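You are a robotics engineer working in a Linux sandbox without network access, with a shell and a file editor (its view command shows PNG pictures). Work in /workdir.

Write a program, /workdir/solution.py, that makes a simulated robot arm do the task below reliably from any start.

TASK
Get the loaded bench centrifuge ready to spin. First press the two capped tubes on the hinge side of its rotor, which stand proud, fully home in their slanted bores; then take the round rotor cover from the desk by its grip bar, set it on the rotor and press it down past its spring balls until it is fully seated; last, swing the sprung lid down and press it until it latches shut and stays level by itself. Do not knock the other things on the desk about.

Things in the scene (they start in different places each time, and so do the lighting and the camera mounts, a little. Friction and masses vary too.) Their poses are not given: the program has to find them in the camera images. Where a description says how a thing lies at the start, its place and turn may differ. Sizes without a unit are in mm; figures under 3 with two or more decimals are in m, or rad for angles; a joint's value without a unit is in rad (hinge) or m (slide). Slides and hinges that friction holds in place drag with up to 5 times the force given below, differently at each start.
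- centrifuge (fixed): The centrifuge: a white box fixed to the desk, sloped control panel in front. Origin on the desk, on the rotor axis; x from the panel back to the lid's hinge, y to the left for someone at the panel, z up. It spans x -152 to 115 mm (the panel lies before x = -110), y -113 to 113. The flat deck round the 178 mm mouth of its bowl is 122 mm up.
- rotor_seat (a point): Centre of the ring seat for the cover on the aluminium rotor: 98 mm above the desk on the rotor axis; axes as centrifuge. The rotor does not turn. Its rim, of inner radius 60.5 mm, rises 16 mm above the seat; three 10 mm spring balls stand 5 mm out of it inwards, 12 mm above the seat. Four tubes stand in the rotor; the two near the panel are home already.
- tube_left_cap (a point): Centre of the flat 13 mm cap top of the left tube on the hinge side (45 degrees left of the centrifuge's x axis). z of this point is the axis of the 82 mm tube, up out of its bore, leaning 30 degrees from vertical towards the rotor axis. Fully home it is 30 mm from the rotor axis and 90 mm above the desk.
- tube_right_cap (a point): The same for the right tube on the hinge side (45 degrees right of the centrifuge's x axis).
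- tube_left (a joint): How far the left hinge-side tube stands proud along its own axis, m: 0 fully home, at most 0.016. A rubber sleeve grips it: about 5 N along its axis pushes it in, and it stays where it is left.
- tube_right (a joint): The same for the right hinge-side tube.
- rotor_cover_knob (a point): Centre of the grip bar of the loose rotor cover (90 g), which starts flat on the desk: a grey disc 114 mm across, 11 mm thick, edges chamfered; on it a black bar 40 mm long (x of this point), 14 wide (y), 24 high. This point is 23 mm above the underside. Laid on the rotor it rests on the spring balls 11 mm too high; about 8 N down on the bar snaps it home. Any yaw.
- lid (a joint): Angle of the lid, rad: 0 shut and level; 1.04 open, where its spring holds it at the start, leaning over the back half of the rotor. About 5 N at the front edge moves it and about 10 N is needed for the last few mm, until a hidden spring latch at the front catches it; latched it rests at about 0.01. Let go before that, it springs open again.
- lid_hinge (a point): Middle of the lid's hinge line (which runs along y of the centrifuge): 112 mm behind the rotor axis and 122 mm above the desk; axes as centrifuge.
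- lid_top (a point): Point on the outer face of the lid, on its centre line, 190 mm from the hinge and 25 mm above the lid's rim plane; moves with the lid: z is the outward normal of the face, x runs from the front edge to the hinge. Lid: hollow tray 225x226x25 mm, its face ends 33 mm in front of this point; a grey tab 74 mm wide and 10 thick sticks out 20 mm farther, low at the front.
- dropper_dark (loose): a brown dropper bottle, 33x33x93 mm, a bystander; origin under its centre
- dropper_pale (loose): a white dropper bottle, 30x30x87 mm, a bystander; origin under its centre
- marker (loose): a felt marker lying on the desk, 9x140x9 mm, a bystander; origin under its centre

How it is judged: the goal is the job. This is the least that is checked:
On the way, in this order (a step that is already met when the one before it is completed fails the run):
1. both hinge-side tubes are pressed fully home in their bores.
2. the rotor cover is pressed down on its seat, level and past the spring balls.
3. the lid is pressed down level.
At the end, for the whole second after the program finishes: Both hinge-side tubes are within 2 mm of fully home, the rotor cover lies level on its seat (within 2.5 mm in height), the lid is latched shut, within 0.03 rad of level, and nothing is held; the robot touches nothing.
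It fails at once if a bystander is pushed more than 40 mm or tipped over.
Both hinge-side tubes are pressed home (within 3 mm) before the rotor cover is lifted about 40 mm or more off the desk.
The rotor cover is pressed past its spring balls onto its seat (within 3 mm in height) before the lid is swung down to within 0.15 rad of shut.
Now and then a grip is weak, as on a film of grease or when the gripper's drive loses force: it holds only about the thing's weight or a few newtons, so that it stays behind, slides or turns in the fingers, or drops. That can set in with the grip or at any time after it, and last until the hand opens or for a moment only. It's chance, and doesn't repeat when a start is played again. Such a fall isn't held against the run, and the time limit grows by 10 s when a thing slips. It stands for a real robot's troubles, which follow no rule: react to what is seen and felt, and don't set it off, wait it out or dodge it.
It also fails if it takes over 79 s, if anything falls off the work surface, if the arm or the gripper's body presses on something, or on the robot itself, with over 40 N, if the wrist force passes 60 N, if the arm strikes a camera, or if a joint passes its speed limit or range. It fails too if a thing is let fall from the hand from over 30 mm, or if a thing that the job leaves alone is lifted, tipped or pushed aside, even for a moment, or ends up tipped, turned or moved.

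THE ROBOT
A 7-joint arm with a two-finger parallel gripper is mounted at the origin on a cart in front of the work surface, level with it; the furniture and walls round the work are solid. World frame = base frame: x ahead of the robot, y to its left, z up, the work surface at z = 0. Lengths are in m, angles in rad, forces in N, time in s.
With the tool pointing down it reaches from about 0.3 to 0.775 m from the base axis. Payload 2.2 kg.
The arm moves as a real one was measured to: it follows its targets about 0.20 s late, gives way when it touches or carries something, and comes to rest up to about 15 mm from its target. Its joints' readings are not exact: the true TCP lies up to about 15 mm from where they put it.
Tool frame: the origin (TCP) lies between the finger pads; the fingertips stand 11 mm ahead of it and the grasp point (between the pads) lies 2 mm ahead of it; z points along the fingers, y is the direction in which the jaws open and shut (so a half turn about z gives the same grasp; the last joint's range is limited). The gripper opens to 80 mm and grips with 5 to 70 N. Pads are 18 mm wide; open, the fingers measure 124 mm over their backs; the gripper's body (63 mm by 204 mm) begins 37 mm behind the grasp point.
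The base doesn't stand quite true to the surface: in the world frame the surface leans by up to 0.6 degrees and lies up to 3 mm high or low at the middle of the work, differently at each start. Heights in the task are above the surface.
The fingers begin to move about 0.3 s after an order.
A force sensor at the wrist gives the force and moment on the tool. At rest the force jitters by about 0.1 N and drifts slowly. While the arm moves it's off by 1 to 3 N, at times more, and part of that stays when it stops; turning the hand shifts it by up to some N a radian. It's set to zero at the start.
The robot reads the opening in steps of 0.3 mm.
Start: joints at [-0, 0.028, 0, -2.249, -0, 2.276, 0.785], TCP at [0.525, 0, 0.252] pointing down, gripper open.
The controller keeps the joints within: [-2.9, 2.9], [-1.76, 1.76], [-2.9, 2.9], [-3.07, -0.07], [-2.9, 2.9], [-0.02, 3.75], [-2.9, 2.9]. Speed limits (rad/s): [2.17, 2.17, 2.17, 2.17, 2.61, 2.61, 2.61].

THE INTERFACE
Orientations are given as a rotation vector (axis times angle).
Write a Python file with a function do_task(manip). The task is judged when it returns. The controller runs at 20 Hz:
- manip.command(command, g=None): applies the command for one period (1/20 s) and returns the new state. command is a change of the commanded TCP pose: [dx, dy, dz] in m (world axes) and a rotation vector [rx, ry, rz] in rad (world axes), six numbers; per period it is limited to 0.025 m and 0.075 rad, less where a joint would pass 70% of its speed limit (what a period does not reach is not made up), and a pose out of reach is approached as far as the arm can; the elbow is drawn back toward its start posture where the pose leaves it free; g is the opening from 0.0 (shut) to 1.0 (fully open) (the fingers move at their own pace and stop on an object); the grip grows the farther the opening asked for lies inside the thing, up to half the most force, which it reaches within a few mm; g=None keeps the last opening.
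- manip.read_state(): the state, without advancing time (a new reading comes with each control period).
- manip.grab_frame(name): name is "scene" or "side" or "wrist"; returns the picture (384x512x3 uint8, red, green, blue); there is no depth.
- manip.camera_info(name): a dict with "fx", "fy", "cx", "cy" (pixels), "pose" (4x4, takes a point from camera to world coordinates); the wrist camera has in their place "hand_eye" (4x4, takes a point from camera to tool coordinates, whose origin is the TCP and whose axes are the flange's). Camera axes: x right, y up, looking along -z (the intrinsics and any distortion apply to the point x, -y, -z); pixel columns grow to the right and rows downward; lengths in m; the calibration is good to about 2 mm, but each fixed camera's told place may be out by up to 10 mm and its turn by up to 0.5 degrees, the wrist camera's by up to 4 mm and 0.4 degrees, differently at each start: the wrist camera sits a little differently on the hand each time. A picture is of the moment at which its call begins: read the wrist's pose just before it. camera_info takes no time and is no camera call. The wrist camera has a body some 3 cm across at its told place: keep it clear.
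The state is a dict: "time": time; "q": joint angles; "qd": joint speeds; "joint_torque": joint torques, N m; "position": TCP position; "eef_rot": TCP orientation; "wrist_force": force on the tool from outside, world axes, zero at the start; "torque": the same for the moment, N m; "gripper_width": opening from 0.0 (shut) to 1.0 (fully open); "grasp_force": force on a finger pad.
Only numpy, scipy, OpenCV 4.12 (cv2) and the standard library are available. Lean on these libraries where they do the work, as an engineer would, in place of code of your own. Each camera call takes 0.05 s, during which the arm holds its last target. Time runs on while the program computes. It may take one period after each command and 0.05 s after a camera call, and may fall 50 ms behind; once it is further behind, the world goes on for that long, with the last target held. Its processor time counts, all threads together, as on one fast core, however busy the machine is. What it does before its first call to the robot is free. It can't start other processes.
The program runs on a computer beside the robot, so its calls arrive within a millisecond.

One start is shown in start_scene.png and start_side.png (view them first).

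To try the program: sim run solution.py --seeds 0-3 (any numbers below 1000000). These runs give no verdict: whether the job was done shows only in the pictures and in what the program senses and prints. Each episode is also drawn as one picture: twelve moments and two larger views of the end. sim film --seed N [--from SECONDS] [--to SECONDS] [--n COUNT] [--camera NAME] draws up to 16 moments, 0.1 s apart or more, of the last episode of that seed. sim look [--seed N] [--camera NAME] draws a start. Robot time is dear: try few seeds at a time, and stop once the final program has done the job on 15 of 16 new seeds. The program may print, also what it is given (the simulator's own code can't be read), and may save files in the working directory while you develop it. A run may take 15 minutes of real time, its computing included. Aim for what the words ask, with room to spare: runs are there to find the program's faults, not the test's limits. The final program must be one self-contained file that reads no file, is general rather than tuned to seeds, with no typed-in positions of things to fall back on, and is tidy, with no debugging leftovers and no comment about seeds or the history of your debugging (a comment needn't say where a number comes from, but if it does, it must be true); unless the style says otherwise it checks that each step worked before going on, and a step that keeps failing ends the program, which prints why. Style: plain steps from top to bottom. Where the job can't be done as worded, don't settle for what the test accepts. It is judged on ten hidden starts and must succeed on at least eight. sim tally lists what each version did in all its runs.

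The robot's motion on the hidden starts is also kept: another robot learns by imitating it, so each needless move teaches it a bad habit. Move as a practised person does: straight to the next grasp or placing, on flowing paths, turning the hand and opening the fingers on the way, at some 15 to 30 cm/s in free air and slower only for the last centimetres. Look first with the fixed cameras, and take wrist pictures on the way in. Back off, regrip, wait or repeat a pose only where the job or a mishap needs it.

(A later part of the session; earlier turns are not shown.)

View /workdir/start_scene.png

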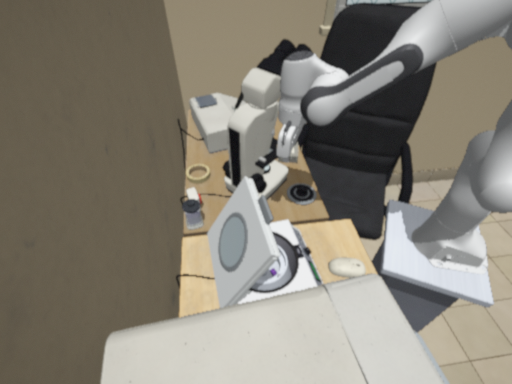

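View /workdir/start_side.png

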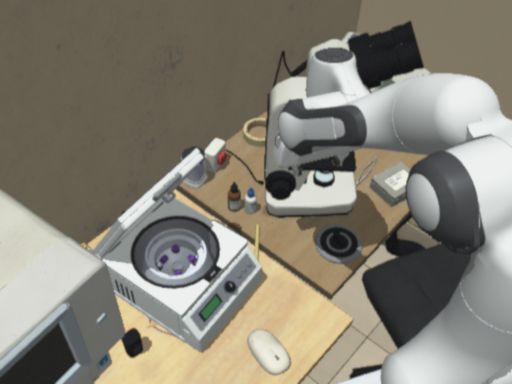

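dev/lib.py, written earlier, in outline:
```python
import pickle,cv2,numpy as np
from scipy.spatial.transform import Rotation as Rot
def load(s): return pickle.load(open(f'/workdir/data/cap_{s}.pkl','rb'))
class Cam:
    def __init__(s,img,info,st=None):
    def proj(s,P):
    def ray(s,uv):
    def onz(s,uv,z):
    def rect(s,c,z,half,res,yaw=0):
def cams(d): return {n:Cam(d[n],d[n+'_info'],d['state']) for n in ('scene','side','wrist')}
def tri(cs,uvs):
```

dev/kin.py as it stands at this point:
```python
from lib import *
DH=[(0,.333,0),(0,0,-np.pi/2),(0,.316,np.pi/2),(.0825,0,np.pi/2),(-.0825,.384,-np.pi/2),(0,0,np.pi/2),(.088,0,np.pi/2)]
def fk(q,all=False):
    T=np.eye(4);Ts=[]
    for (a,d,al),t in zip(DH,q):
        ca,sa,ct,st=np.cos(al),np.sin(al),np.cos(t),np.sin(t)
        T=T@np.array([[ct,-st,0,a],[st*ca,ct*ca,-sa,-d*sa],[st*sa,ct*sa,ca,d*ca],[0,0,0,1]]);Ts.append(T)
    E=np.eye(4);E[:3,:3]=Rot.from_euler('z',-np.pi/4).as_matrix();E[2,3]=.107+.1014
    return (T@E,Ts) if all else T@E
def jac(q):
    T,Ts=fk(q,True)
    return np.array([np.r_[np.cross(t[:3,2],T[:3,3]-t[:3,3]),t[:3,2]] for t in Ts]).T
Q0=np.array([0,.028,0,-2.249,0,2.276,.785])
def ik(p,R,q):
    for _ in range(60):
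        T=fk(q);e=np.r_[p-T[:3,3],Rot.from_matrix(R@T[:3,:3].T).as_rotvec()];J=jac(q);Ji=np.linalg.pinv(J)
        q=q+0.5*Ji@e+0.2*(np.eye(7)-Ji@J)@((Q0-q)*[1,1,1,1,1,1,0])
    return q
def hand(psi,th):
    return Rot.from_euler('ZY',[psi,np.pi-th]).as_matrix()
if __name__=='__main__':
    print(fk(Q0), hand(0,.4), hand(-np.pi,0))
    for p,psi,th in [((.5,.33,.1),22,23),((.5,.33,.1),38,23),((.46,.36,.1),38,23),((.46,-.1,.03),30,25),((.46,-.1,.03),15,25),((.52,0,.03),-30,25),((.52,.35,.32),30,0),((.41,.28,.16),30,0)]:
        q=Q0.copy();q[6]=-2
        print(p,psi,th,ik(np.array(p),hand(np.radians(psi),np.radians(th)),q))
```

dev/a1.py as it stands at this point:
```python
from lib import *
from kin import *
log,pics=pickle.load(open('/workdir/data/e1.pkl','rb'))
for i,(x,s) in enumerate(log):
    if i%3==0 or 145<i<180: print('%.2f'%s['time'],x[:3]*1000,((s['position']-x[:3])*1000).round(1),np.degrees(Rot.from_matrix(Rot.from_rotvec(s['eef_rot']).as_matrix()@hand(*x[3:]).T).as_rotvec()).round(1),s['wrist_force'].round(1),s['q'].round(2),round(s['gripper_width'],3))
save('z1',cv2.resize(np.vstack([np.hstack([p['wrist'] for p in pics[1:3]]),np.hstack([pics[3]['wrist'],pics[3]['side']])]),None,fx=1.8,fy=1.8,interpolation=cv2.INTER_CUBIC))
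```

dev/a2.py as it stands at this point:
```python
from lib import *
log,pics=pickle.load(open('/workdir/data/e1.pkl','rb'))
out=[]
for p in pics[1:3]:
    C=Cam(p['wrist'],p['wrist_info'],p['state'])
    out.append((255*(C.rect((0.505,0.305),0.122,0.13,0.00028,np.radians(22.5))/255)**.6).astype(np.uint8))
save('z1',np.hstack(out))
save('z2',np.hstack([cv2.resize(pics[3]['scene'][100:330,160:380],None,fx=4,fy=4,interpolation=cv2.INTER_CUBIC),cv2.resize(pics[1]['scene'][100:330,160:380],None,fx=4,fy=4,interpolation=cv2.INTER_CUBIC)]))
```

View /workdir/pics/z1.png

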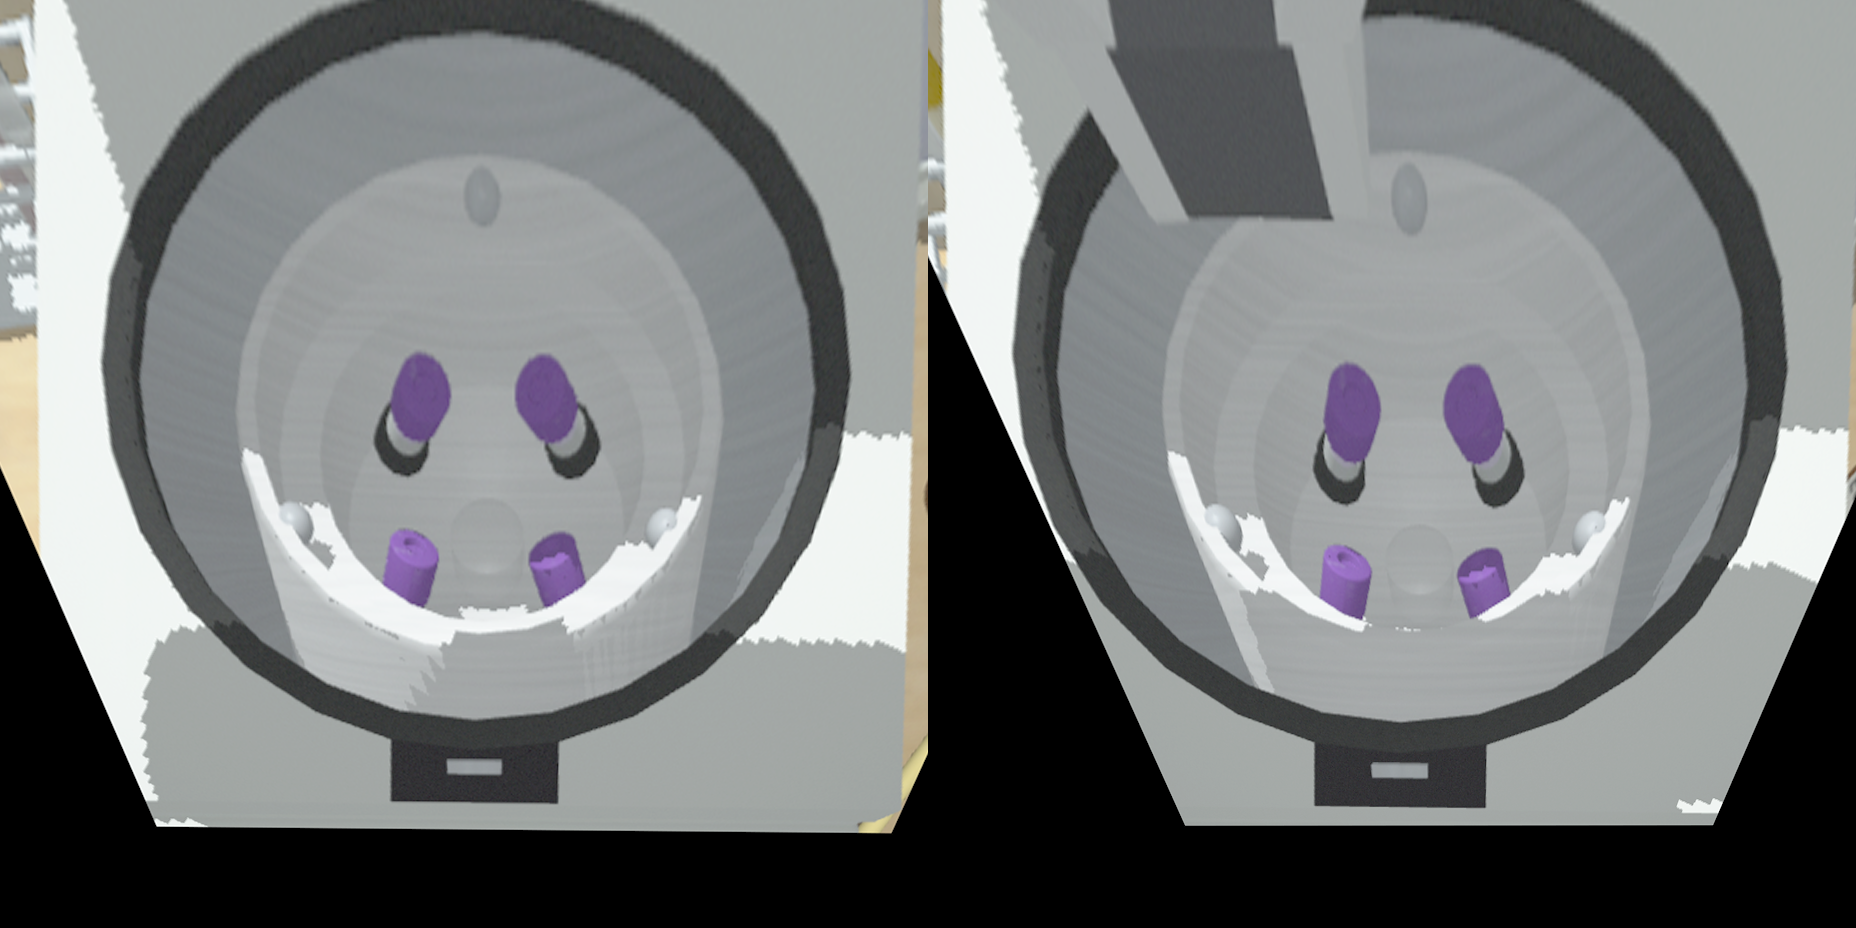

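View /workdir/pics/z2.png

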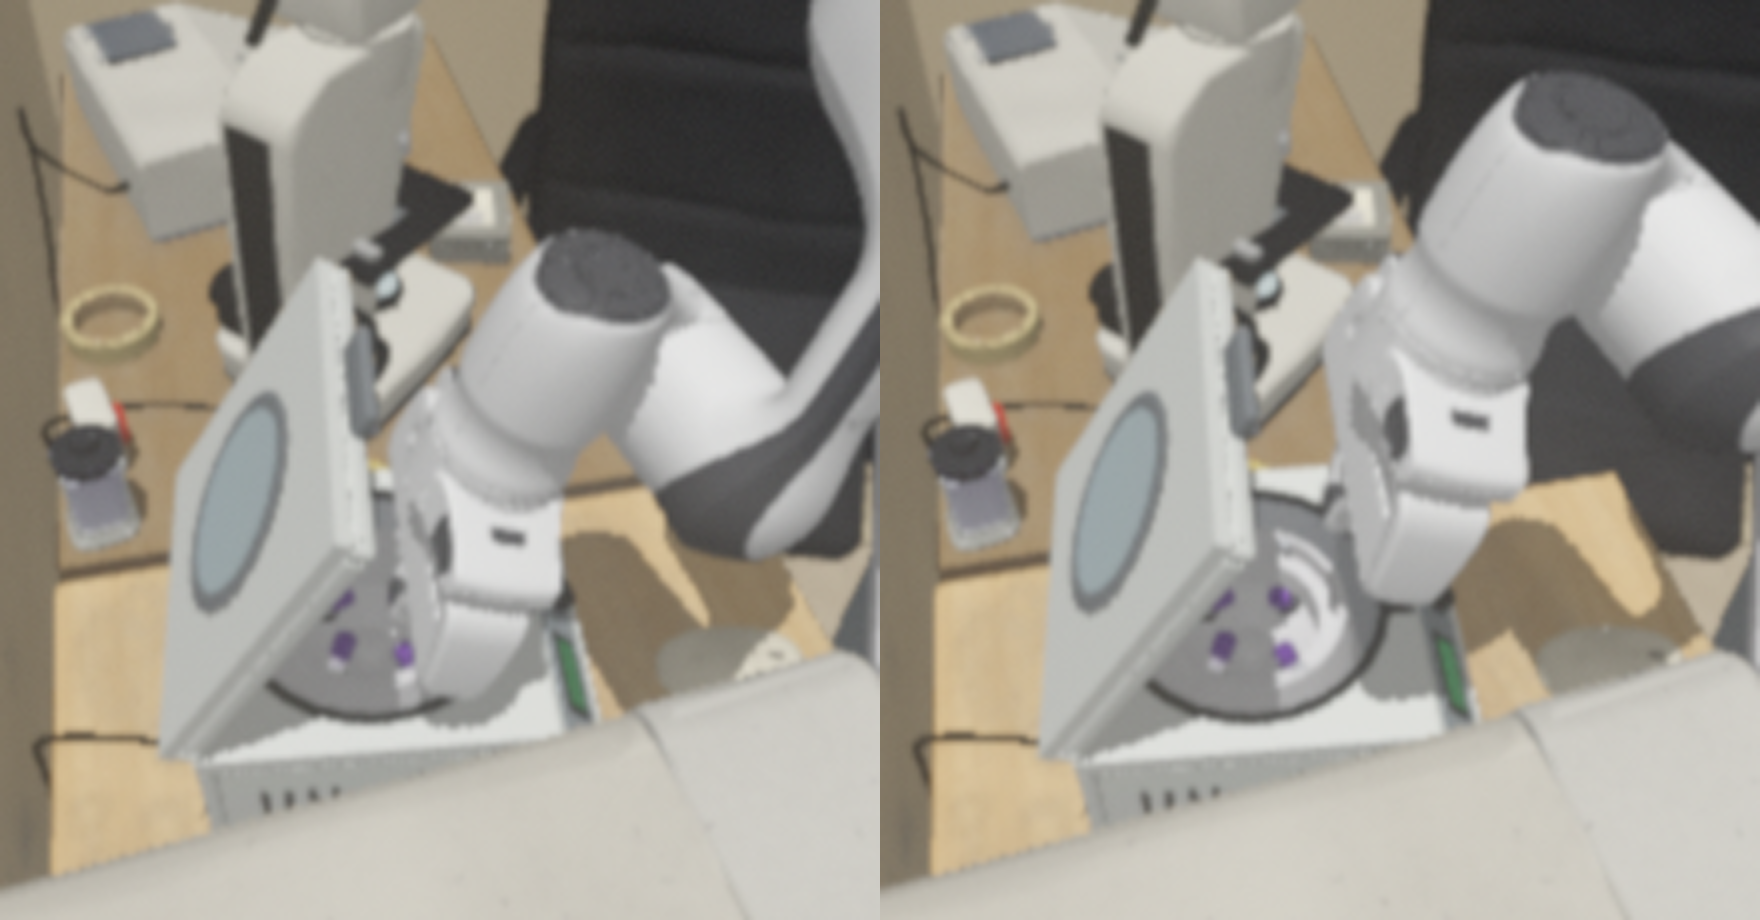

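```bash
cd /workdir/dev; cat > g1.py <<'E'
from lib import *
from scipy.optimize import least_squares
log,pics=pickle.load(open('/workdir/data/e1.pkl','rb'))
Cs=[Cam(p['wrist'],p['wrist_info'],p['state']) for p in pics[1:4]]
def model(g,eye):
    Ro,Ri,zt,zi,zo,px,py,pz=g
    P=[];N=[]
    for k in range(24):
        a=np.radians(15*k+7.5);n=np.array([np.cos(a),np.sin(a),0]);t=np.array([-n[1],n[0],0])
        for f in (-.09,-.03,.03,.09):
            for R,sg,zb in ((Ro,1,zo),(Ri,-1,zi)):
                if sg==1 and k in(11,12): continue
                p=R*np.cos(np.radians(7.5))*n+R*f*t
                p0=0.09*(n+f*t)
                p[2]=zb if sg*(eye-p0)@n>0 else zt
                P.append(p);N.append(sg*n)
    for y in np.linspace(-.018,.018,12): P.append([px,y,pz]);N.append([-1,0,0])
    for x in np.linspace(-.107,-.098,6):
        for s in (1,-1): P.append([x,s*py,pz]);N.append([0,s,0])
    return np.array(P),np.array(N,float)
def edges(C,P,N,w):
    T=np.cross(N,[0,0,1]);uv=C.proj(P);t=C.proj(P+1e-4*T)-uv;n=t[:,::-1]*[1,-1];n/=np.linalg.norm(n,axis=1)[:,None]
    n*=np.sign(((C.proj(P+1e-4*N)-uv)*n).sum(1))[:,None]
    s=np.arange(-w,w+.01,.5);S=(uv[:,None]+s[None,:,None]*n[:,None]).astype(np.float32)
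    G=C.img.mean(2).astype(np.float32);I=cv2.remap(G,S[...,0],S[...,1],cv2.INTER_LINEAR)
    d=I[:,4:]-I[:,:-4];r=d/(I[:,4:]+I[:,:-4]+10);k=r.argmax(1);ok=(r.max(1)>.2)&(S.min((1,2))>0)&(S[...,0].max(1)<511)&(S[...,1].max(1)<383)
    ok&=~((uv[:,1]>300)&(uv[:,0]>260))
    dd=np.maximum(np.diff(I,axis=1),0);j=np.clip(k[:,None]+np.arange(-2,6),0,dd.shape[1]-1);wt=np.take_along_axis(dd,j,1)
    off=(wt*(s[j]+.25)).sum(1)/(wt.sum(1)+1e-6)
    return uv+off[:,None]*n,n,ok
def W(x,P): return Rot.from_euler('ZYX',x[3:6]).apply(P)+x[:3]
def eye(x,C): return Rot.from_euler('ZYX',x[3:6]).inv().apply(C.t-x[:3])
g=np.array([.095,.087,.124,.120,.122,-.11,.021,.1225]);x=np.array([.510,.305,.012,np.radians(22),0,0])
X=[x.copy() for C in Cs]
for w in (25,15,8,4,3,3,3):
    E=[]
    for C,x in zip(Cs,X):
        P,N=model(g,eye(x,C));E.append(edges(C,W(x,P),Rot.from_euler('ZYX',x[3:6]).apply(N),w))
    def res(v):
        gg=v[:8];r=[]
        for i,(C,(uv,n,ok)) in enumerate(zip(Cs,E)):
            x=v[8+6*i:14+6*i];P,_=model(gg,eye(X[i],C));r.append(((C.proj(W(x,P))-uv)*n).sum(1)[ok])
            r.append((x-v[8:14])/[.0005,.0005,.0005,.002,.002,.002]*.4)
        r.append([(gg[4]-.122)*1e5]);r.append((gg-g)*(1e4 if w>8 else 10))
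        return np.concatenate(r)
    o=least_squares(res,np.r_[g,np.concatenate(X)],loss='soft_l1',f_scale=.5,x_scale=.001);g=o.x[:8];X=list(o.x[8:].reshape(-1,6))
    print(w,g*1000,np.median(abs(o.fun)),[e[2].sum() for e in E])
for x in X: print(x[:3]*1000,np.degrees(x[3:]))
out=[]
for C,x in zip(Cs,X):
    im=cv2.resize(C.img,None,fx=2,fy=2,interpolation=cv2.INTER_CUBIC);P,_=model(g,eye(x,C))
    a=np.linspace(0,2*np.pi,60);Q=[P,np.c_[.0605*np.cos(a),.0605*np.sin(a),0*a+.114]]
    for az in (45,-45,135,-135):
        r=np.array([np.cos(np.radians(az)),np.sin(np.radians(az)),0]);ax=-.5*r+[0,0,.866];u=np.cross(ax,r);u/=np.linalg.norm(u);v=np.cross(ax,u)
        for d in ((0,) if abs(az)>90 else (0.013,)):
            Q.append(.03*r+[0,0,.09]+d*ax+.0065*(np.cos(a[::3,None])*u+np.sin(a[::3,None])*v))
    for p in C.proj(W(x,np.vstack(Q))): cv2.circle(im,tuple(np.round(p*2+.5).astype(int)),1,(255,255,0),-1)
    out.append(im)
save('z1',np.hstack(out[::2]))
E
python3 g1.py
```

View /workdir/pics/z1.png

```text
25 [  94.4724   87.108   123.8767  120.0278  122.0002 -110.       21.6805  122.5044] 0.34234533138823076 [np.int64(183), np.int64(127), np.int64(40)]
15 [  94.4368   87.152   123.8446  120.0165  122.0003 -110.       21.6918  122.5175] 0.26577577922818757 [np.int64(179), np.int64(142), np.int64(51)]
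8 [  96.8808   89.3061  123.2924  119.4335  122.     -110.5675   21.9693  123.3167] 0.24343236013999553 [np.int64(191), np.int64(147), np.int64(58)]
4 [  96.7899   89.2195  123.2396  119.3898  122.     -110.4513   22.003   123.0235] 0.23841179044268224 [np.int64(191), np.int64(161), np.int64(62)]
3 [  96.7763   89.2073  123.2323  119.3835  122.     -110.4272   22.0069  122.9775] 0.2349034545424839 [np.int64(191), np.int64(164), np.int64(62)]
3 [  96.7734   89.205   123.2347  119.3849  122.     -110.4136   22.0122  122.9431] 0.2322848954606412 [np.int64(191), np.int64(164), np.int64(61)]
3 [  96.7687   89.2007  123.2321  119.3829  122.     -110.4023   22.0155  122.9183] 0.23685331737242205 [np.int64(191), np.int64(164), np.int64(61)]
[520.8732 307.405   12.2177] [21.9328 -1.5464  0.447 ]
[519.7712 307.1304  12.0595] [21.9517 -1.5402  0.4408]
[518.8979 307.0957  11.893 ] [22.0063 -1.5911  0.4188]
```

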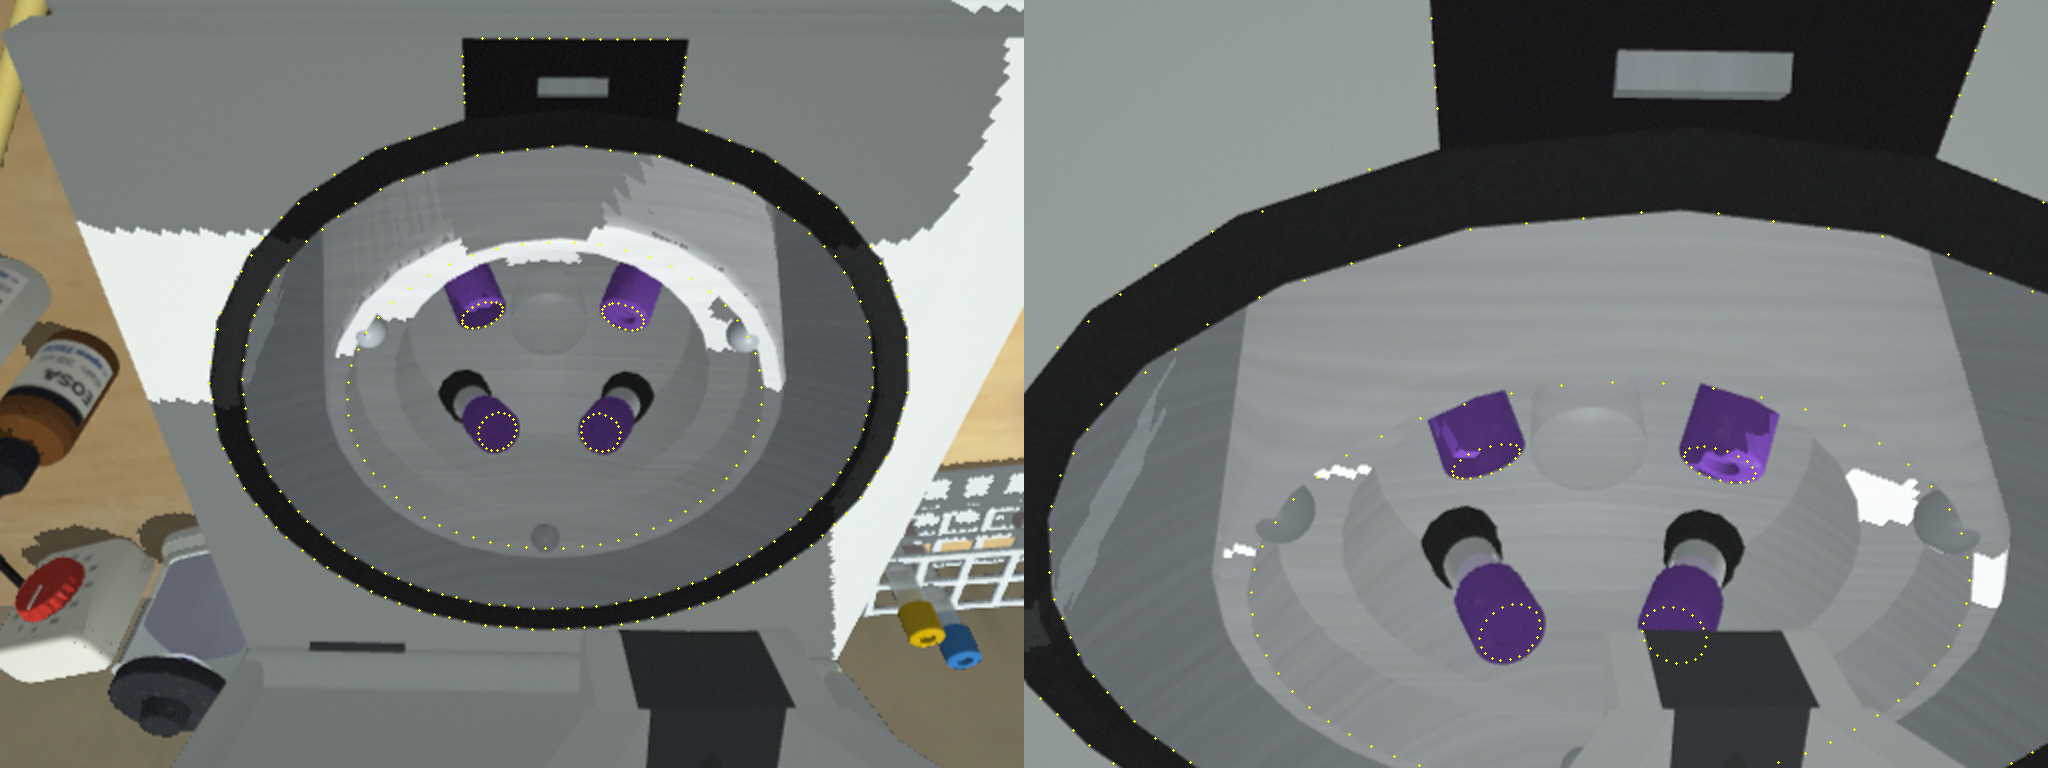

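```bash
cd /workdir/dev; cat > a3.py <<'E'
from lib import *
log,pics=pickle.load(open('/workdir/data/e1.pkl','rb'))
gm=lambda a,f:cv2.resize((255*(a/255)**.6).astype(np.uint8),None,fx=f,fy=f,interpolation=cv2.INTER_CUBIC)
a=np.hstack([gm(pics[1]['wrist'][284:384,270:450],5),gm(pics[0]['wrist'][284:384,70:250],5)])
t=[gm(load(s)['wrist'][284:384,90:240],3) for s in range(12)]
save('z1',np.vstack([a]+[np.hstack(t[i*4:i*4+4]) for i in range(3)]))
H=pics[0]['wrist_info']['hand_eye'];C=Cam(None,dict(pics[0]['wrist_info'],pose=H))
for p in [(9,0,11),(9,0,-7),(8.5,0,10.5),(9,9,11),(9,-40,11),(9,-49,11),(-9,-40,11),(9,-40,-7)]: print(p,C.proj(np.array(p)/1000))
E
python3 a3.py
```

View /workdir/pics/z1.png

```text
(9, 0, 11) [336.0669 296.9266]
(9, 0, -7) [351.7672 341.7963]
(8.5, 0, 10.5) [336.3027 299.5037]
(9, 9, 11) [368.1993 296.932 ]
(9, -40, 11) [193.2687 296.9026]
(9, -49, 11) [161.1419 296.8972]
(-9, -40, 11) [196.3642 348.6509]
(9, -40, -7) [182.4832 341.7642]
```

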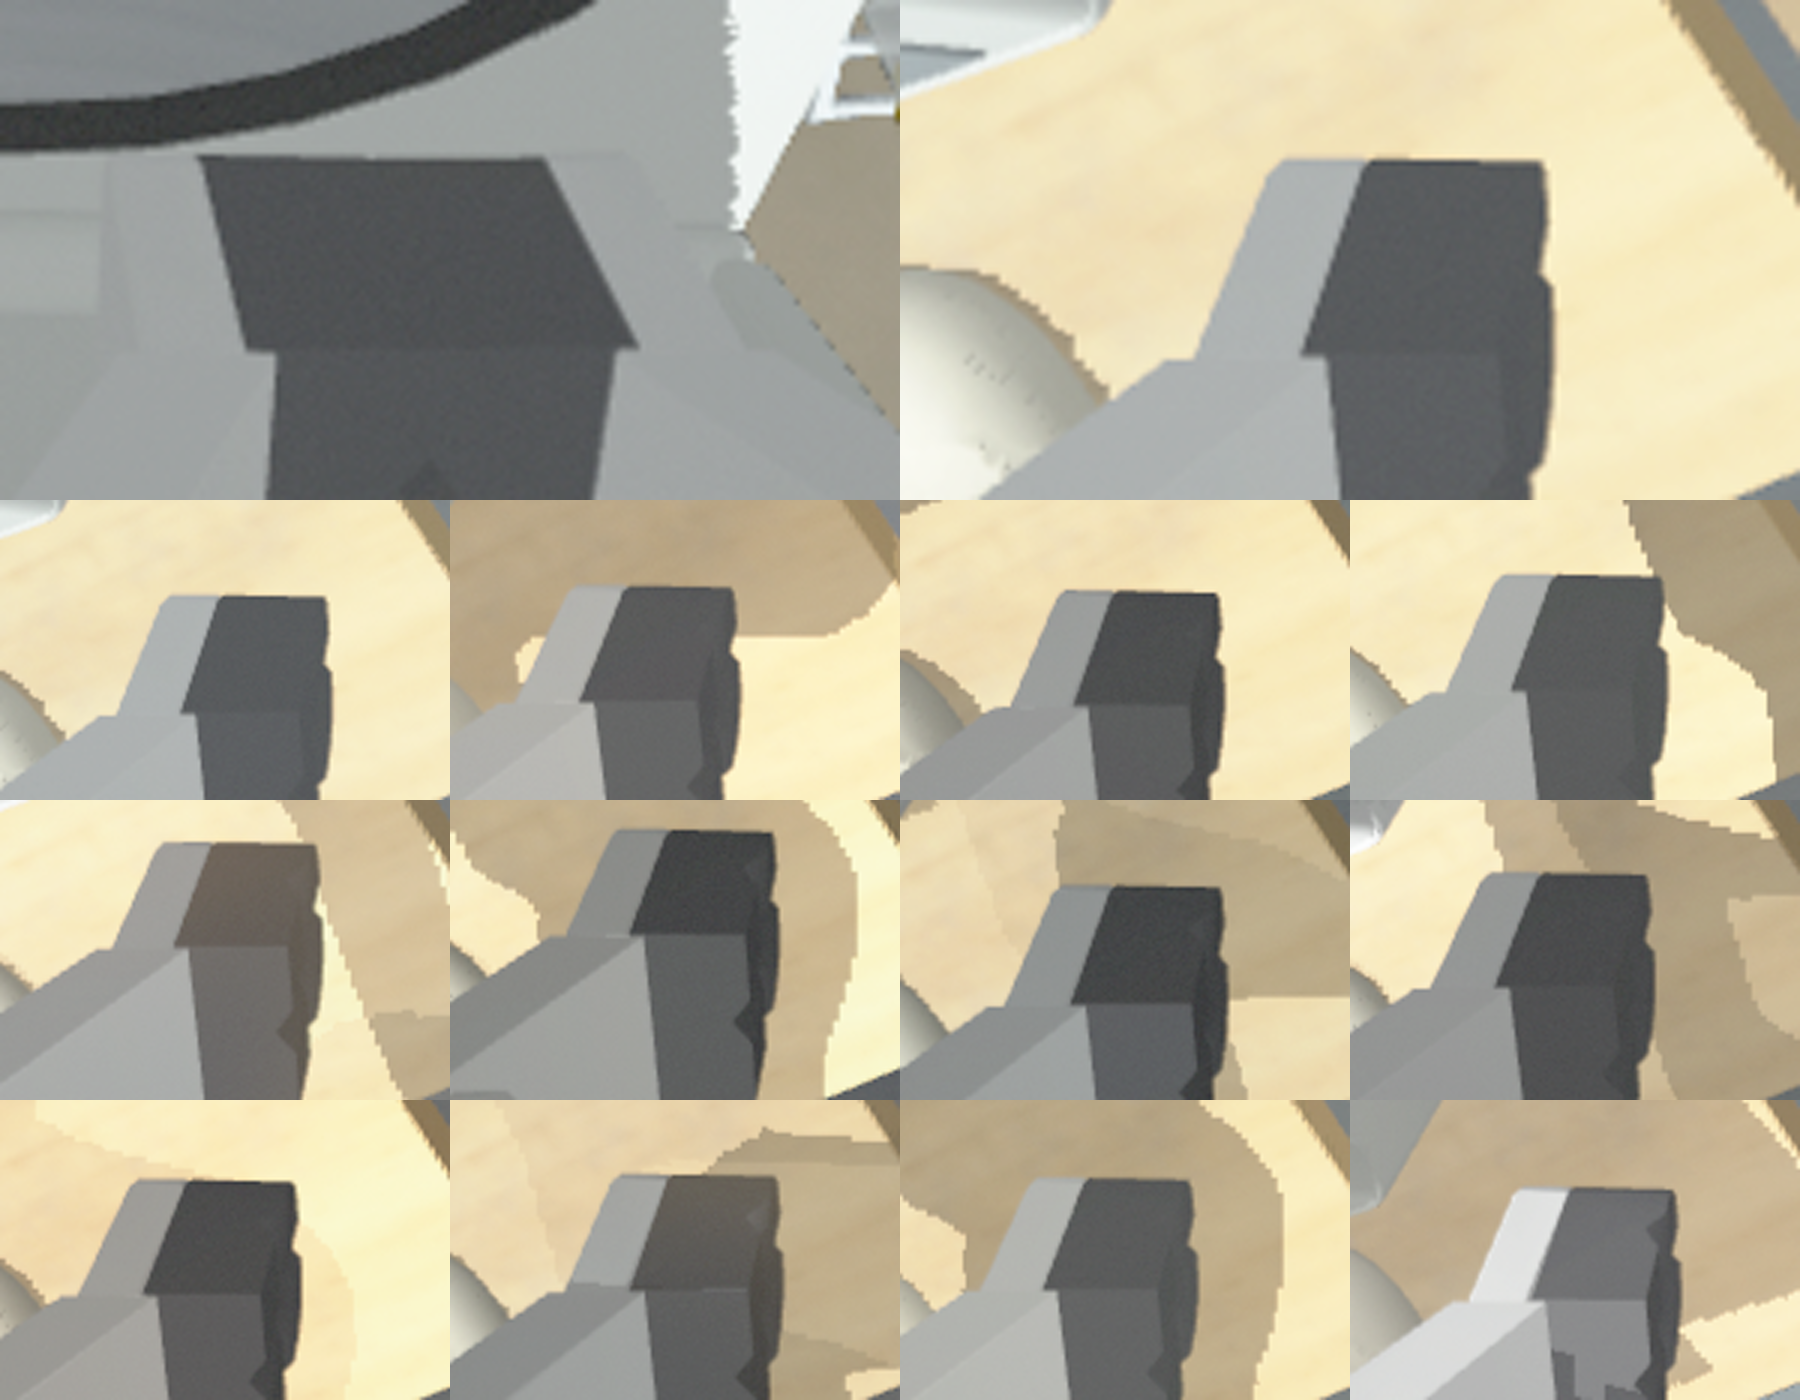

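```bash
cd /workdir/dev; cat > part_vis.py <<'E'
"""Ready the bench centrifuge: press two tubes home, seat the rotor cover, latch the lid.

The side camera finds the centrifuge roughly.  Everything precise is measured with the wrist
camera on the way in, by fitting the things' black outlines, so that errors in the joint
readings drop out.  Poses are 4x4 matrices; lengths are in m, angles in rad, forces in N.
"""
import cv2
import numpy as np
from scipy.interpolate import CubicSpline
from scipy.optimize import least_squares
from scipy.spatial.transform import Rotation, Slerp

cv2.setNumThreads(1)

DT = 0.05
UP = np.array([0.0, 0.0, 1.0])

# Centrifuge, in its own frame.
DECK_Z = 0.122
GASKET_RADII = (0.089, 0.0965)
GASKET_Z = (0.1194, 0.1232)
LATCH_PLATE_X, LATCH_PLATE_Y, LATCH_PLATE_Z = -0.1101, 0.022, 0.1229
DISPLAY_BEARING, DISPLAY_Z = np.radians(160), 0.095
SEAT_Z = 0.098
CAP_RADIUS = 0.0065
HINGE = np.array([0.112, 0.0, 0.122])
LID_OPEN, LID_THICKNESS = 1.04, 0.025

# Cover, in its own frame: origin under the centre, x along the bar.
COVER_TOP = 0.011
COVER_RINGS = ((0.0243, 1), (0.0305, -1), (0.0465, 1))
BAR_SIZE = np.array([0.040, 0.014, 0.024])

# Gripper, in the tool frame.
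FULL_OPENING = 0.080
TIP_Z = 0.011
PAD_CORNER = np.array([0.00875, 0.0, 0.009])
PAD_THICKNESS, PAD_LENGTH = 0.0092, 0.015


class Failed(Exception):
    """A step did not work, and trying again did not help."""


# ---------------------------------------------------------------- geometry

def pose(position=(0, 0, 0), rotation=Rotation.identity()):
    matrix = np.eye(4)
    matrix[:3, :3], matrix[:3, 3] = rotation.as_matrix(), position
    return matrix


def place(frame, points):
    """Points given in a frame, expressed in that frame's parent."""
    return np.asarray(points) @ frame[:3, :3].T + frame[:3, 3]


def inverse(frame):
    return np.linalg.inv(frame)


def rotation_of(frame):
    return Rotation.from_matrix(frame[:3, :3])


def yaw(angle):
    return Rotation.from_rotvec(angle * UP)


def heading_of(frame):
    return np.arctan2(frame[1, 0], frame[0, 0])


def tilt_of(frame):
    return np.arccos(min(frame[2, 2], 1.0))


def spokes(angles):
    return np.stack([np.cos(angles), np.sin(angles), np.zeros_like(angles)], -1)


def hand(position, lean, heading=0.0):
    """Tool pose with the fingers down, leaning back from the heading, camera on the low side."""
    return pose(position, Rotation.from_euler("ZY", [heading, np.pi - lean]))


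def tool_pose(state):
    return pose(state["position"], Rotation.from_rotvec(state["eef_rot"]))


# ---------------------------------------------------------------- pictures

class View:
    """A picture and the pose of the camera that took it."""

    def __init__(self, image, info, camera):
        self.image, self.info, self.camera = image, info, camera
        self.grey = cv2.cvtColor(image, cv2.COLOR_RGB2GRAY).astype(np.float32) + 5
        self.focal = np.array([info["fx"], -info["fy"]])
        self.centre = np.array([info["cx"], info["cy"]])

    def project(self, points):
        local = (points - self.camera[:3, 3]) @ self.camera[:3, :3]
        return local[..., :2] / np.maximum(-local[..., 2:], 1e-3) * self.focal + self.centre

    def point_at_height(self, pixel, z):
        ray = self.camera[:3, :3] @ np.append((pixel - self.centre) / self.focal, -1)
        return self.camera[:3, 3] + ray * (z - self.camera[2, 3]) / ray[2]

    def brightness(self, pixels):
        """Grey values at a 2-D array of pixels; nan outside the picture."""
        return cv2.remap(self.grey, pixels.astype(np.float32), None, cv2.INTER_LINEAR,
                         borderValue=np.nan)

    def eye_in(self, frame):
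        return place(inverse(frame), self.camera[:3, 3])


# An outline is a set of points on the edges of a thing's black parts, with normals that point
# from black to bright.  All of them lie about level in the thing's own frame.

def centrifuge_outline(eye):
    """The 24-sided gasket round the bowl and the latch plate before it, as seen from eye."""
    facets = np.radians(np.repeat(np.arange(7.5, 360, 15), 3))
    outward = spokes(facets)
    on_facet = outward * np.cos(np.pi / 24) \
        + np.cross(UP, outward) * np.tile([-0.08, 0, 0.08], 24)[:, None]
    points, normals = [], []
    for radius, side, foot in ((GASKET_RADII[0], -1, GASKET_Z[0]), (GASKET_RADII[1], 1, DECK_Z)):
        edge = radius * on_facet
        wall_in_sight = side * np.sum((eye - edge) * outward, 1) > 0
        edge[:, 2] = np.where(wall_in_sight, foot, GASKET_Z[1])
        keep = (side < 0) | (outward[:, 0] > -0.95)
        points += list(edge[keep])
        normals += list(side * outward[keep])
    for y in np.linspace(-0.018, 0.018, 10):
        points.append((LATCH_PLATE_X, y, LATCH_PLATE_Z))
        normals.append((-1, 0, 0))
    for x in LATCH_PLATE_X + np.linspace(0.002, 0.012, 6):
        for side in (-1, 1):
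            points.append((x, side * LATCH_PLATE_Y, LATCH_PLATE_Z))
            normals.append((0, side, 0))
    return np.array(points), np.array(normals, float)


def cover_outline(eye=None):
    """The edges of the black rings on top of the cover."""
    outward = spokes(np.radians(np.arange(0, 360, 6.0)))
    return (np.vstack([radius * outward + COVER_TOP * UP for radius, _ in COVER_RINGS]),
            np.vstack([side * outward for _, side in COVER_RINGS]))


def pad_outline(opening, sides, with_tip):
    """The pads' faces towards the camera; x points to the fingertips, y as in the tool frame."""
    points, normals = [], []
    for side in sides:
        for x in np.linspace(-PAD_LENGTH + 0.001, -0.001, 12):
            points.append((x, side * (opening / 2 + PAD_THICKNESS), 0))
            normals.append((0, side, 0))
        for y in np.linspace(0.001, PAD_THICKNESS - 0.001, 12 if with_tip else 0):
            points.append((0, side * (opening / 2 + y), 0))
            normals.append((1, 0, 0))
    return np.array(points), np.array(normals, float)


def search(view, outline, frame, reach, cell, lifts=(0.0,)):
    """Slide an outline over its plane, at several heights; the best pose and its contrast."""
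    points, normals = outline
    margin = int(np.abs(points[:, :2]).max() / cell) + 4
    kernel = np.zeros((2 * margin + 1, 2 * margin + 1), np.float32)
    for side in (1, -1):
        cells = np.rint(points[:, :2] / cell + 1.3 * side * normals[:, :2]).astype(int) + margin
        np.add.at(kernel, tuple(cells.T), side / len(points))
    steps = cell * np.arange(-int(reach / cell) - margin, int(reach / cell) + margin + 1)
    plane = np.stack(np.meshgrid(steps, steps, [np.median(points[:, 2])], indexing="ij"), -1)
    best_contrast, best_shift = -np.inf, None
    for lift in lifts:
        top_view = np.log(view.brightness(view.project(place(frame, plane[:, :, 0] + lift * UP))))
        top_view = np.nan_to_num(top_view, nan=np.log(view.grey.mean()))
        contrast = cv2.matchTemplate(top_view, kernel, cv2.TM_CCORR)
        _, peak, _, (column, row) = cv2.minMaxLoc(contrast)
        if peak > best_contrast:
            best_contrast, best_shift = peak, (steps[margin + row], steps[margin + column], lift)
    return frame @ pose(best_shift), best_contrast


def find_edges(view, outline, frame, window):
    """The strongest black-to-bright step within window pixels of each outline point."""
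    points, normals = outline
    pixels = view.project(place(frame, points))
    along = view.project(place(frame, points + 1e-4 * np.cross(normals, UP))) - pixels
    across = along[:, ::-1] * (1, -1) / np.linalg.norm(along, axis=1, keepdims=True)
    brighter = view.project(place(frame, points + 1e-4 * normals)) - pixels
    across *= np.sign(np.sum(across * brighter, 1, keepdims=True))
    offsets = np.arange(-window - 2, window + 2.1, 0.5)
    profile = np.nan_to_num(
        view.brightness(pixels[:, None] + offsets[:, None] * across[:, None]), nan=0.0)
    low, high = profile[:, 2:-6], profile[:, 6:-2]
    step = np.where(low > 0, (high - low) / (high + low + 1), 0)
    near_peak = step.argmax(1)[:, None] + np.arange(8)
    rise = np.take_along_axis(np.diff(profile).clip(0), near_peak, 1) + 1e-6
    offset = np.average(offsets[near_peak] + 0.25, axis=1, weights=rise)
    found = step.max(1) > 0.15
    return points[found], (pixels + offset[:, None] * across)[found], across[found]


def fit(sightings, frame, windows, slack):
    """Fit a pose to (view, outline) pairs; also returns how many outline points agree with it.

    slack is how far the pose is expected to be off: three shifts and three turns, own axes.
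    """
    def moved(change):
        return frame @ pose(change[:3] * slack[:3], Rotation.from_rotvec(change[3:] * slack[3:]))

    def misfit(change):
        trial = moved(change)
        return np.concatenate([np.sum((view.project(place(trial, points)) - pixels) * across, 1)
                               for view, (points, pixels, across) in edges] + [change * 0.5])

    slack, change = np.asarray(slack), np.zeros(6)
    for window in windows:
        edges = [(view, find_edges(view, outline, moved(change), window))
                 for view, outline in sightings]
        result = least_squares(misfit, change, loss="cauchy", f_scale=window / 4, max_nfev=4)
        change = result.x
    return moved(change), int(np.sum(np.abs(result.fun[:-6]) < 1.0))


def find_centrifuge(view):
    """Rough pose from a fixed camera: the gasket gives the place, the green display the turn."""
    red, green, blue = np.moveaxis(view.image.astype(np.float32), 2, 0)
    is_green = (green - np.maximum(red, blue) > 0.08 * (green + 20)).astype(np.uint8)
    count, _, stats, centres = cv2.connectedComponentsWithStats(is_green)
    if count < 2:
        raise Failed("the centrifuge's display is not in sight")
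    display = view.point_at_height(centres[1 + stats[1:, cv2.CC_STAT_AREA].argmax()], DISPLAY_Z)
    frame = pose(display * (1, 1, 0))
    frame, contrast = search(view, centrifuge_outline(view.eye_in(frame)), frame, 0.16, 0.0025)
    if contrast < 0.1:
        raise Failed("the centrifuge's bowl is not in sight")
    x, y, _ = display - frame[:3, 3]
    return pose(frame[:3, 3], yaw(np.arctan2(y, x) - DISPLAY_BEARING))


def find_bar(views, cover):
    """Turn the cover's frame so that x lies along the bar, which hides part of the grey ring."""
    inner, outer = COVER_RINGS[0][0], COVER_RINGS[1][0]
    outward = spokes(np.radians(np.arange(0, 360, 3.0)))
    radii = np.array([inner + 0.001, (inner + outer) / 2, outer - 0.001, outer + 0.003])
    samples = radii[:, None, None] * outward + COVER_TOP * UP
    turns = np.radians(np.arange(-90, 90, 3.0))
    into_bar = Rotation.from_rotvec(turns[:, None] * UP).as_matrix()
    half = BAR_SIZE[:2] / 2 - 0.001
    mismatch = np.zeros(len(turns))
    for view in views:
        shade = np.log(view.brightness(view.project(place(cover, samples))))
        greyness = (shade[:3] - shade[3]).ravel()
        greyness = np.clip(greyness / np.nanmedian(greyness), 0, 1)
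        # The sight line from each ring sample, up to the height of the bar, against each bar.
        feet = samples[:3].reshape(-1, 3)
        rays = view.eye_in(cover) - feet
        rays *= (BAR_SIZE[2] - 0.001) / rays[:, 2:]
        feet, rays = (feet @ into_bar)[..., :2], (rays @ into_bar)[..., :2] + 1e-9
        crossings = np.stack([(-half - feet) / rays, (half - feet) / rays])
        enter, leave = crossings.min(0).max(-1), crossings.max(0).min(-1)
        hidden = np.maximum(enter, 0) < np.minimum(leave, 1)
        mismatch += np.nansum(hidden * (greyness - 0.5), 1)
    return cover @ pose(rotation=yaw(turns[mismatch.argmin()]))
E
cat > t1.py <<'E'
import part_vis as S, time
from lib import *
PADF=S.pose(S.PAD_CORNER,Rot.from_euler('y',-np.pi/2))
log,pics=pickle.load(open('/workdir/data/e1.pkl','rb'))
out=[]
for s in range(12):
    d=load(s);t0=time.process_time()
    side=S.View(d['side'],d['side_info'],d['side_info']['pose']);F=S.find_centrifuge(side);t1=time.process_time()
    he=d['wrist_info']['hand_eye'];v=S.View(d['wrist'],d['wrist_info'],he)
    o=S.pad_outline(.08,(-1,),True)
    P,c=S.search(v,o,PADF,.009,.0005);P,n=S.fit([(v,o)],P,(3,2),[.004]*3+[1e-6]*3);t2=time.process_time()
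    if s==0:
        v2=S.View(pics[1]['wrist'],d['wrist_info'],he)
        P2,n2=S.fit([(v,o),(v2,S.pad_outline(.0003,(-1,1),False))],P,(9,4,2),[.004]*3+[1e-6]*3);print('joint',(P2-PADF)[:3,3]*1000,n2)
    w=S.View(d['wrist'],d['wrist_info'],S.tool_pose(d['state'])@he)
    Cs,cs=S.search(side,S.cover_outline(),S.pose((.5,0,0)),.35,.0025);t3=time.process_time()
    C,cc=S.search(w,S.cover_outline(),Cs,.05,.002,(-.012,0,.012));C,nn=S.fit([(w,S.cover_outline())],C,(4,2),[.01]*3+[.01,.01,1e-6]);t4=time.process_time()
    C=S.find_bar([w],C);t5=time.process_time()
    print(s,F[:2,3],np.degrees(S.heading_of(F)).round(1),'pad',((P-PADF)[:3,3]*1000).round(1),n,round(c,2),'cover',Cs[:2,3],round(cs,2),C[:3,3],round(cc,2),nn,np.degrees([S.tilt_of(C),S.heading_of(C)]).round(),(np.diff([t0,t1,t2,t3,t4,t5])*1000).round())
    im=(255*(Cam(d['wrist'],d['wrist_info'],d['state']).rect(C[:2,3],C[2,3]+.032,0.064,0.0004,S.heading_of(C))/255)**.5).astype(np.uint8)
    cv2.rectangle(im,(160-17,110),(160+17,210),(255,255,0));out.append(im)
save('z1',np.vstack([np.hstack(out[i*4:i*4+4]) for i in range(3)]))
d=load(0);C=cams(d)['side'];F=S.pose((.495,.311,0),S.yaw(np.radians(22)))
for n,uv in (('hook',(182.2,196.8)),('hookroot',(178.6,188.5)),('tab',(179.5,182.0))):
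    e=S.place(S.inverse(F),C.t);r=C.ray(uv)@F[:3,:3];print(n,e-r*e[1]/r[1])
from kin import fk
print(fk(d['state']['q'])[:3,3],d['state']['position'])
E
python3 t1.py
```

View /workdir/pics/z1.png

```text
joint [-2.3368  1.4395 -2.7688] 48
0 [0.4963 0.3103] 22.0 pad [ 0.1  2.3 -6. ] 24 1.2 cover [ 0.47   -0.0425] 0.51 [ 0.4874 -0.0623  0.0018] 1.04 170 [ 0. 27.] [15. 14. 24.  9.  3.]
1 [0.4589 0.3349] 35.0 pad [-0.  -1.9 -4.5] 24 1.02 cover [ 0.515  -0.0175] 0.6 [ 0.525  -0.0176  0.0013] 0.9 169 [ 1. 18.] [ 7. 10. 11. 10.  3.]
2 [0.4862 0.3592] 23.0 pad [ 0.2  1.6 -5.5] 23 1.28 cover [ 0.4675 -0.0475] 0.65 [ 0.4586 -0.0713 -0.0031] 1.23 168 [0. 3.] [ 6. 10. 11.  9.  3.]
3 [0.5058 0.3151] 29.8 pad [-0.   0.2 -2.9] 24 1.23 cover [ 0.4625 -0.0275] 0.55 [ 0.4654 -0.03   -0.003 ] 1.0 170 [ 2. -9.] [ 6. 10. 10. 10.  3.]
4 [0.5039 0.3067] 23.0 pad [ 0.  -0.1  2. ] 24 0.9 cover [0.5075 0.01  ] 0.32 [0.5204 0.0005 0.0005] 0.93 172 [ 0. 12.] [ 6. 11.  9.  9.  3.]
5 [0.4844 0.3513] 25.9 pad [-0. -0.  4.] 24 1.12 cover [ 0.455  -0.0775] 0.69 [ 0.4639 -0.0906 -0.0051] 1.06 166 [1. 9.] [ 6. 10.  9. 10.  3.]
6 [0.4772 0.3481] 26.9 pad [ 0.   1.3 -4.5] 24 1.26 cover [ 0.515 -0.035] 0.67 [ 0.5107 -0.0455  0.0056] 1.25 175 [  1. -27.] [ 6. 10.  9. 10.  3.]
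7 [0.487  0.3246] 24.9 pad [ 0.2 -1.1 -2.9] 24 1.03 cover [ 0.475 -0.01 ] 0.32 [ 0.4794 -0.0252 -0.0008] 1.02 169 [  0. -18.] [ 6. 10.  9.  9.  3.]
8 [0.4894 0.313 ] 32.8 pad [-0.1 -1.2 -3.5] 24 1.38 cover [ 0.4625 -0.0925] 0.42 [ 0.4667 -0.084   0.0017] 1.2 171 [  1. -18.] [ 7. 10.  9. 10.  3.]
9 [0.506 0.341] 33.1 pad [ 0.   1.6 -3. ] 24 0.92 cover [ 0.465  -0.0625] 0.51 [ 0.4801 -0.0938  0.0023] 1.01 171 [ 1. -3.] [ 7. 11. 10. 10.  3.]
10 [0.5454 0.3061] 23.9 pad [-0.  -1.3 -3.4] 23 0.99 cover [ 0.4975 -0.075 ] 0.42 [ 0.5048 -0.0992 -0.0005] 0.98 153 [ 1. 24.] [ 6. 10.  9. 10.  3.]
11 [0.4804 0.3267] 23.0 pad [ 0.1  2.  -4.9] 23 0.9 cover [0.4725 0.    ] 0.39 [ 0.4616 -0.0144 -0.0043] 1.11 171 [ 2. -9.] [ 7. 11. 12. 10.  3.]
hook [-0.0067  0.      0.2932]
hookroot [0.0021 0.     0.3103]
tab [-0.0046  0.      0.3344]
[0.5252 0.     0.252 ] [0.5252 0.     0.2522]
```

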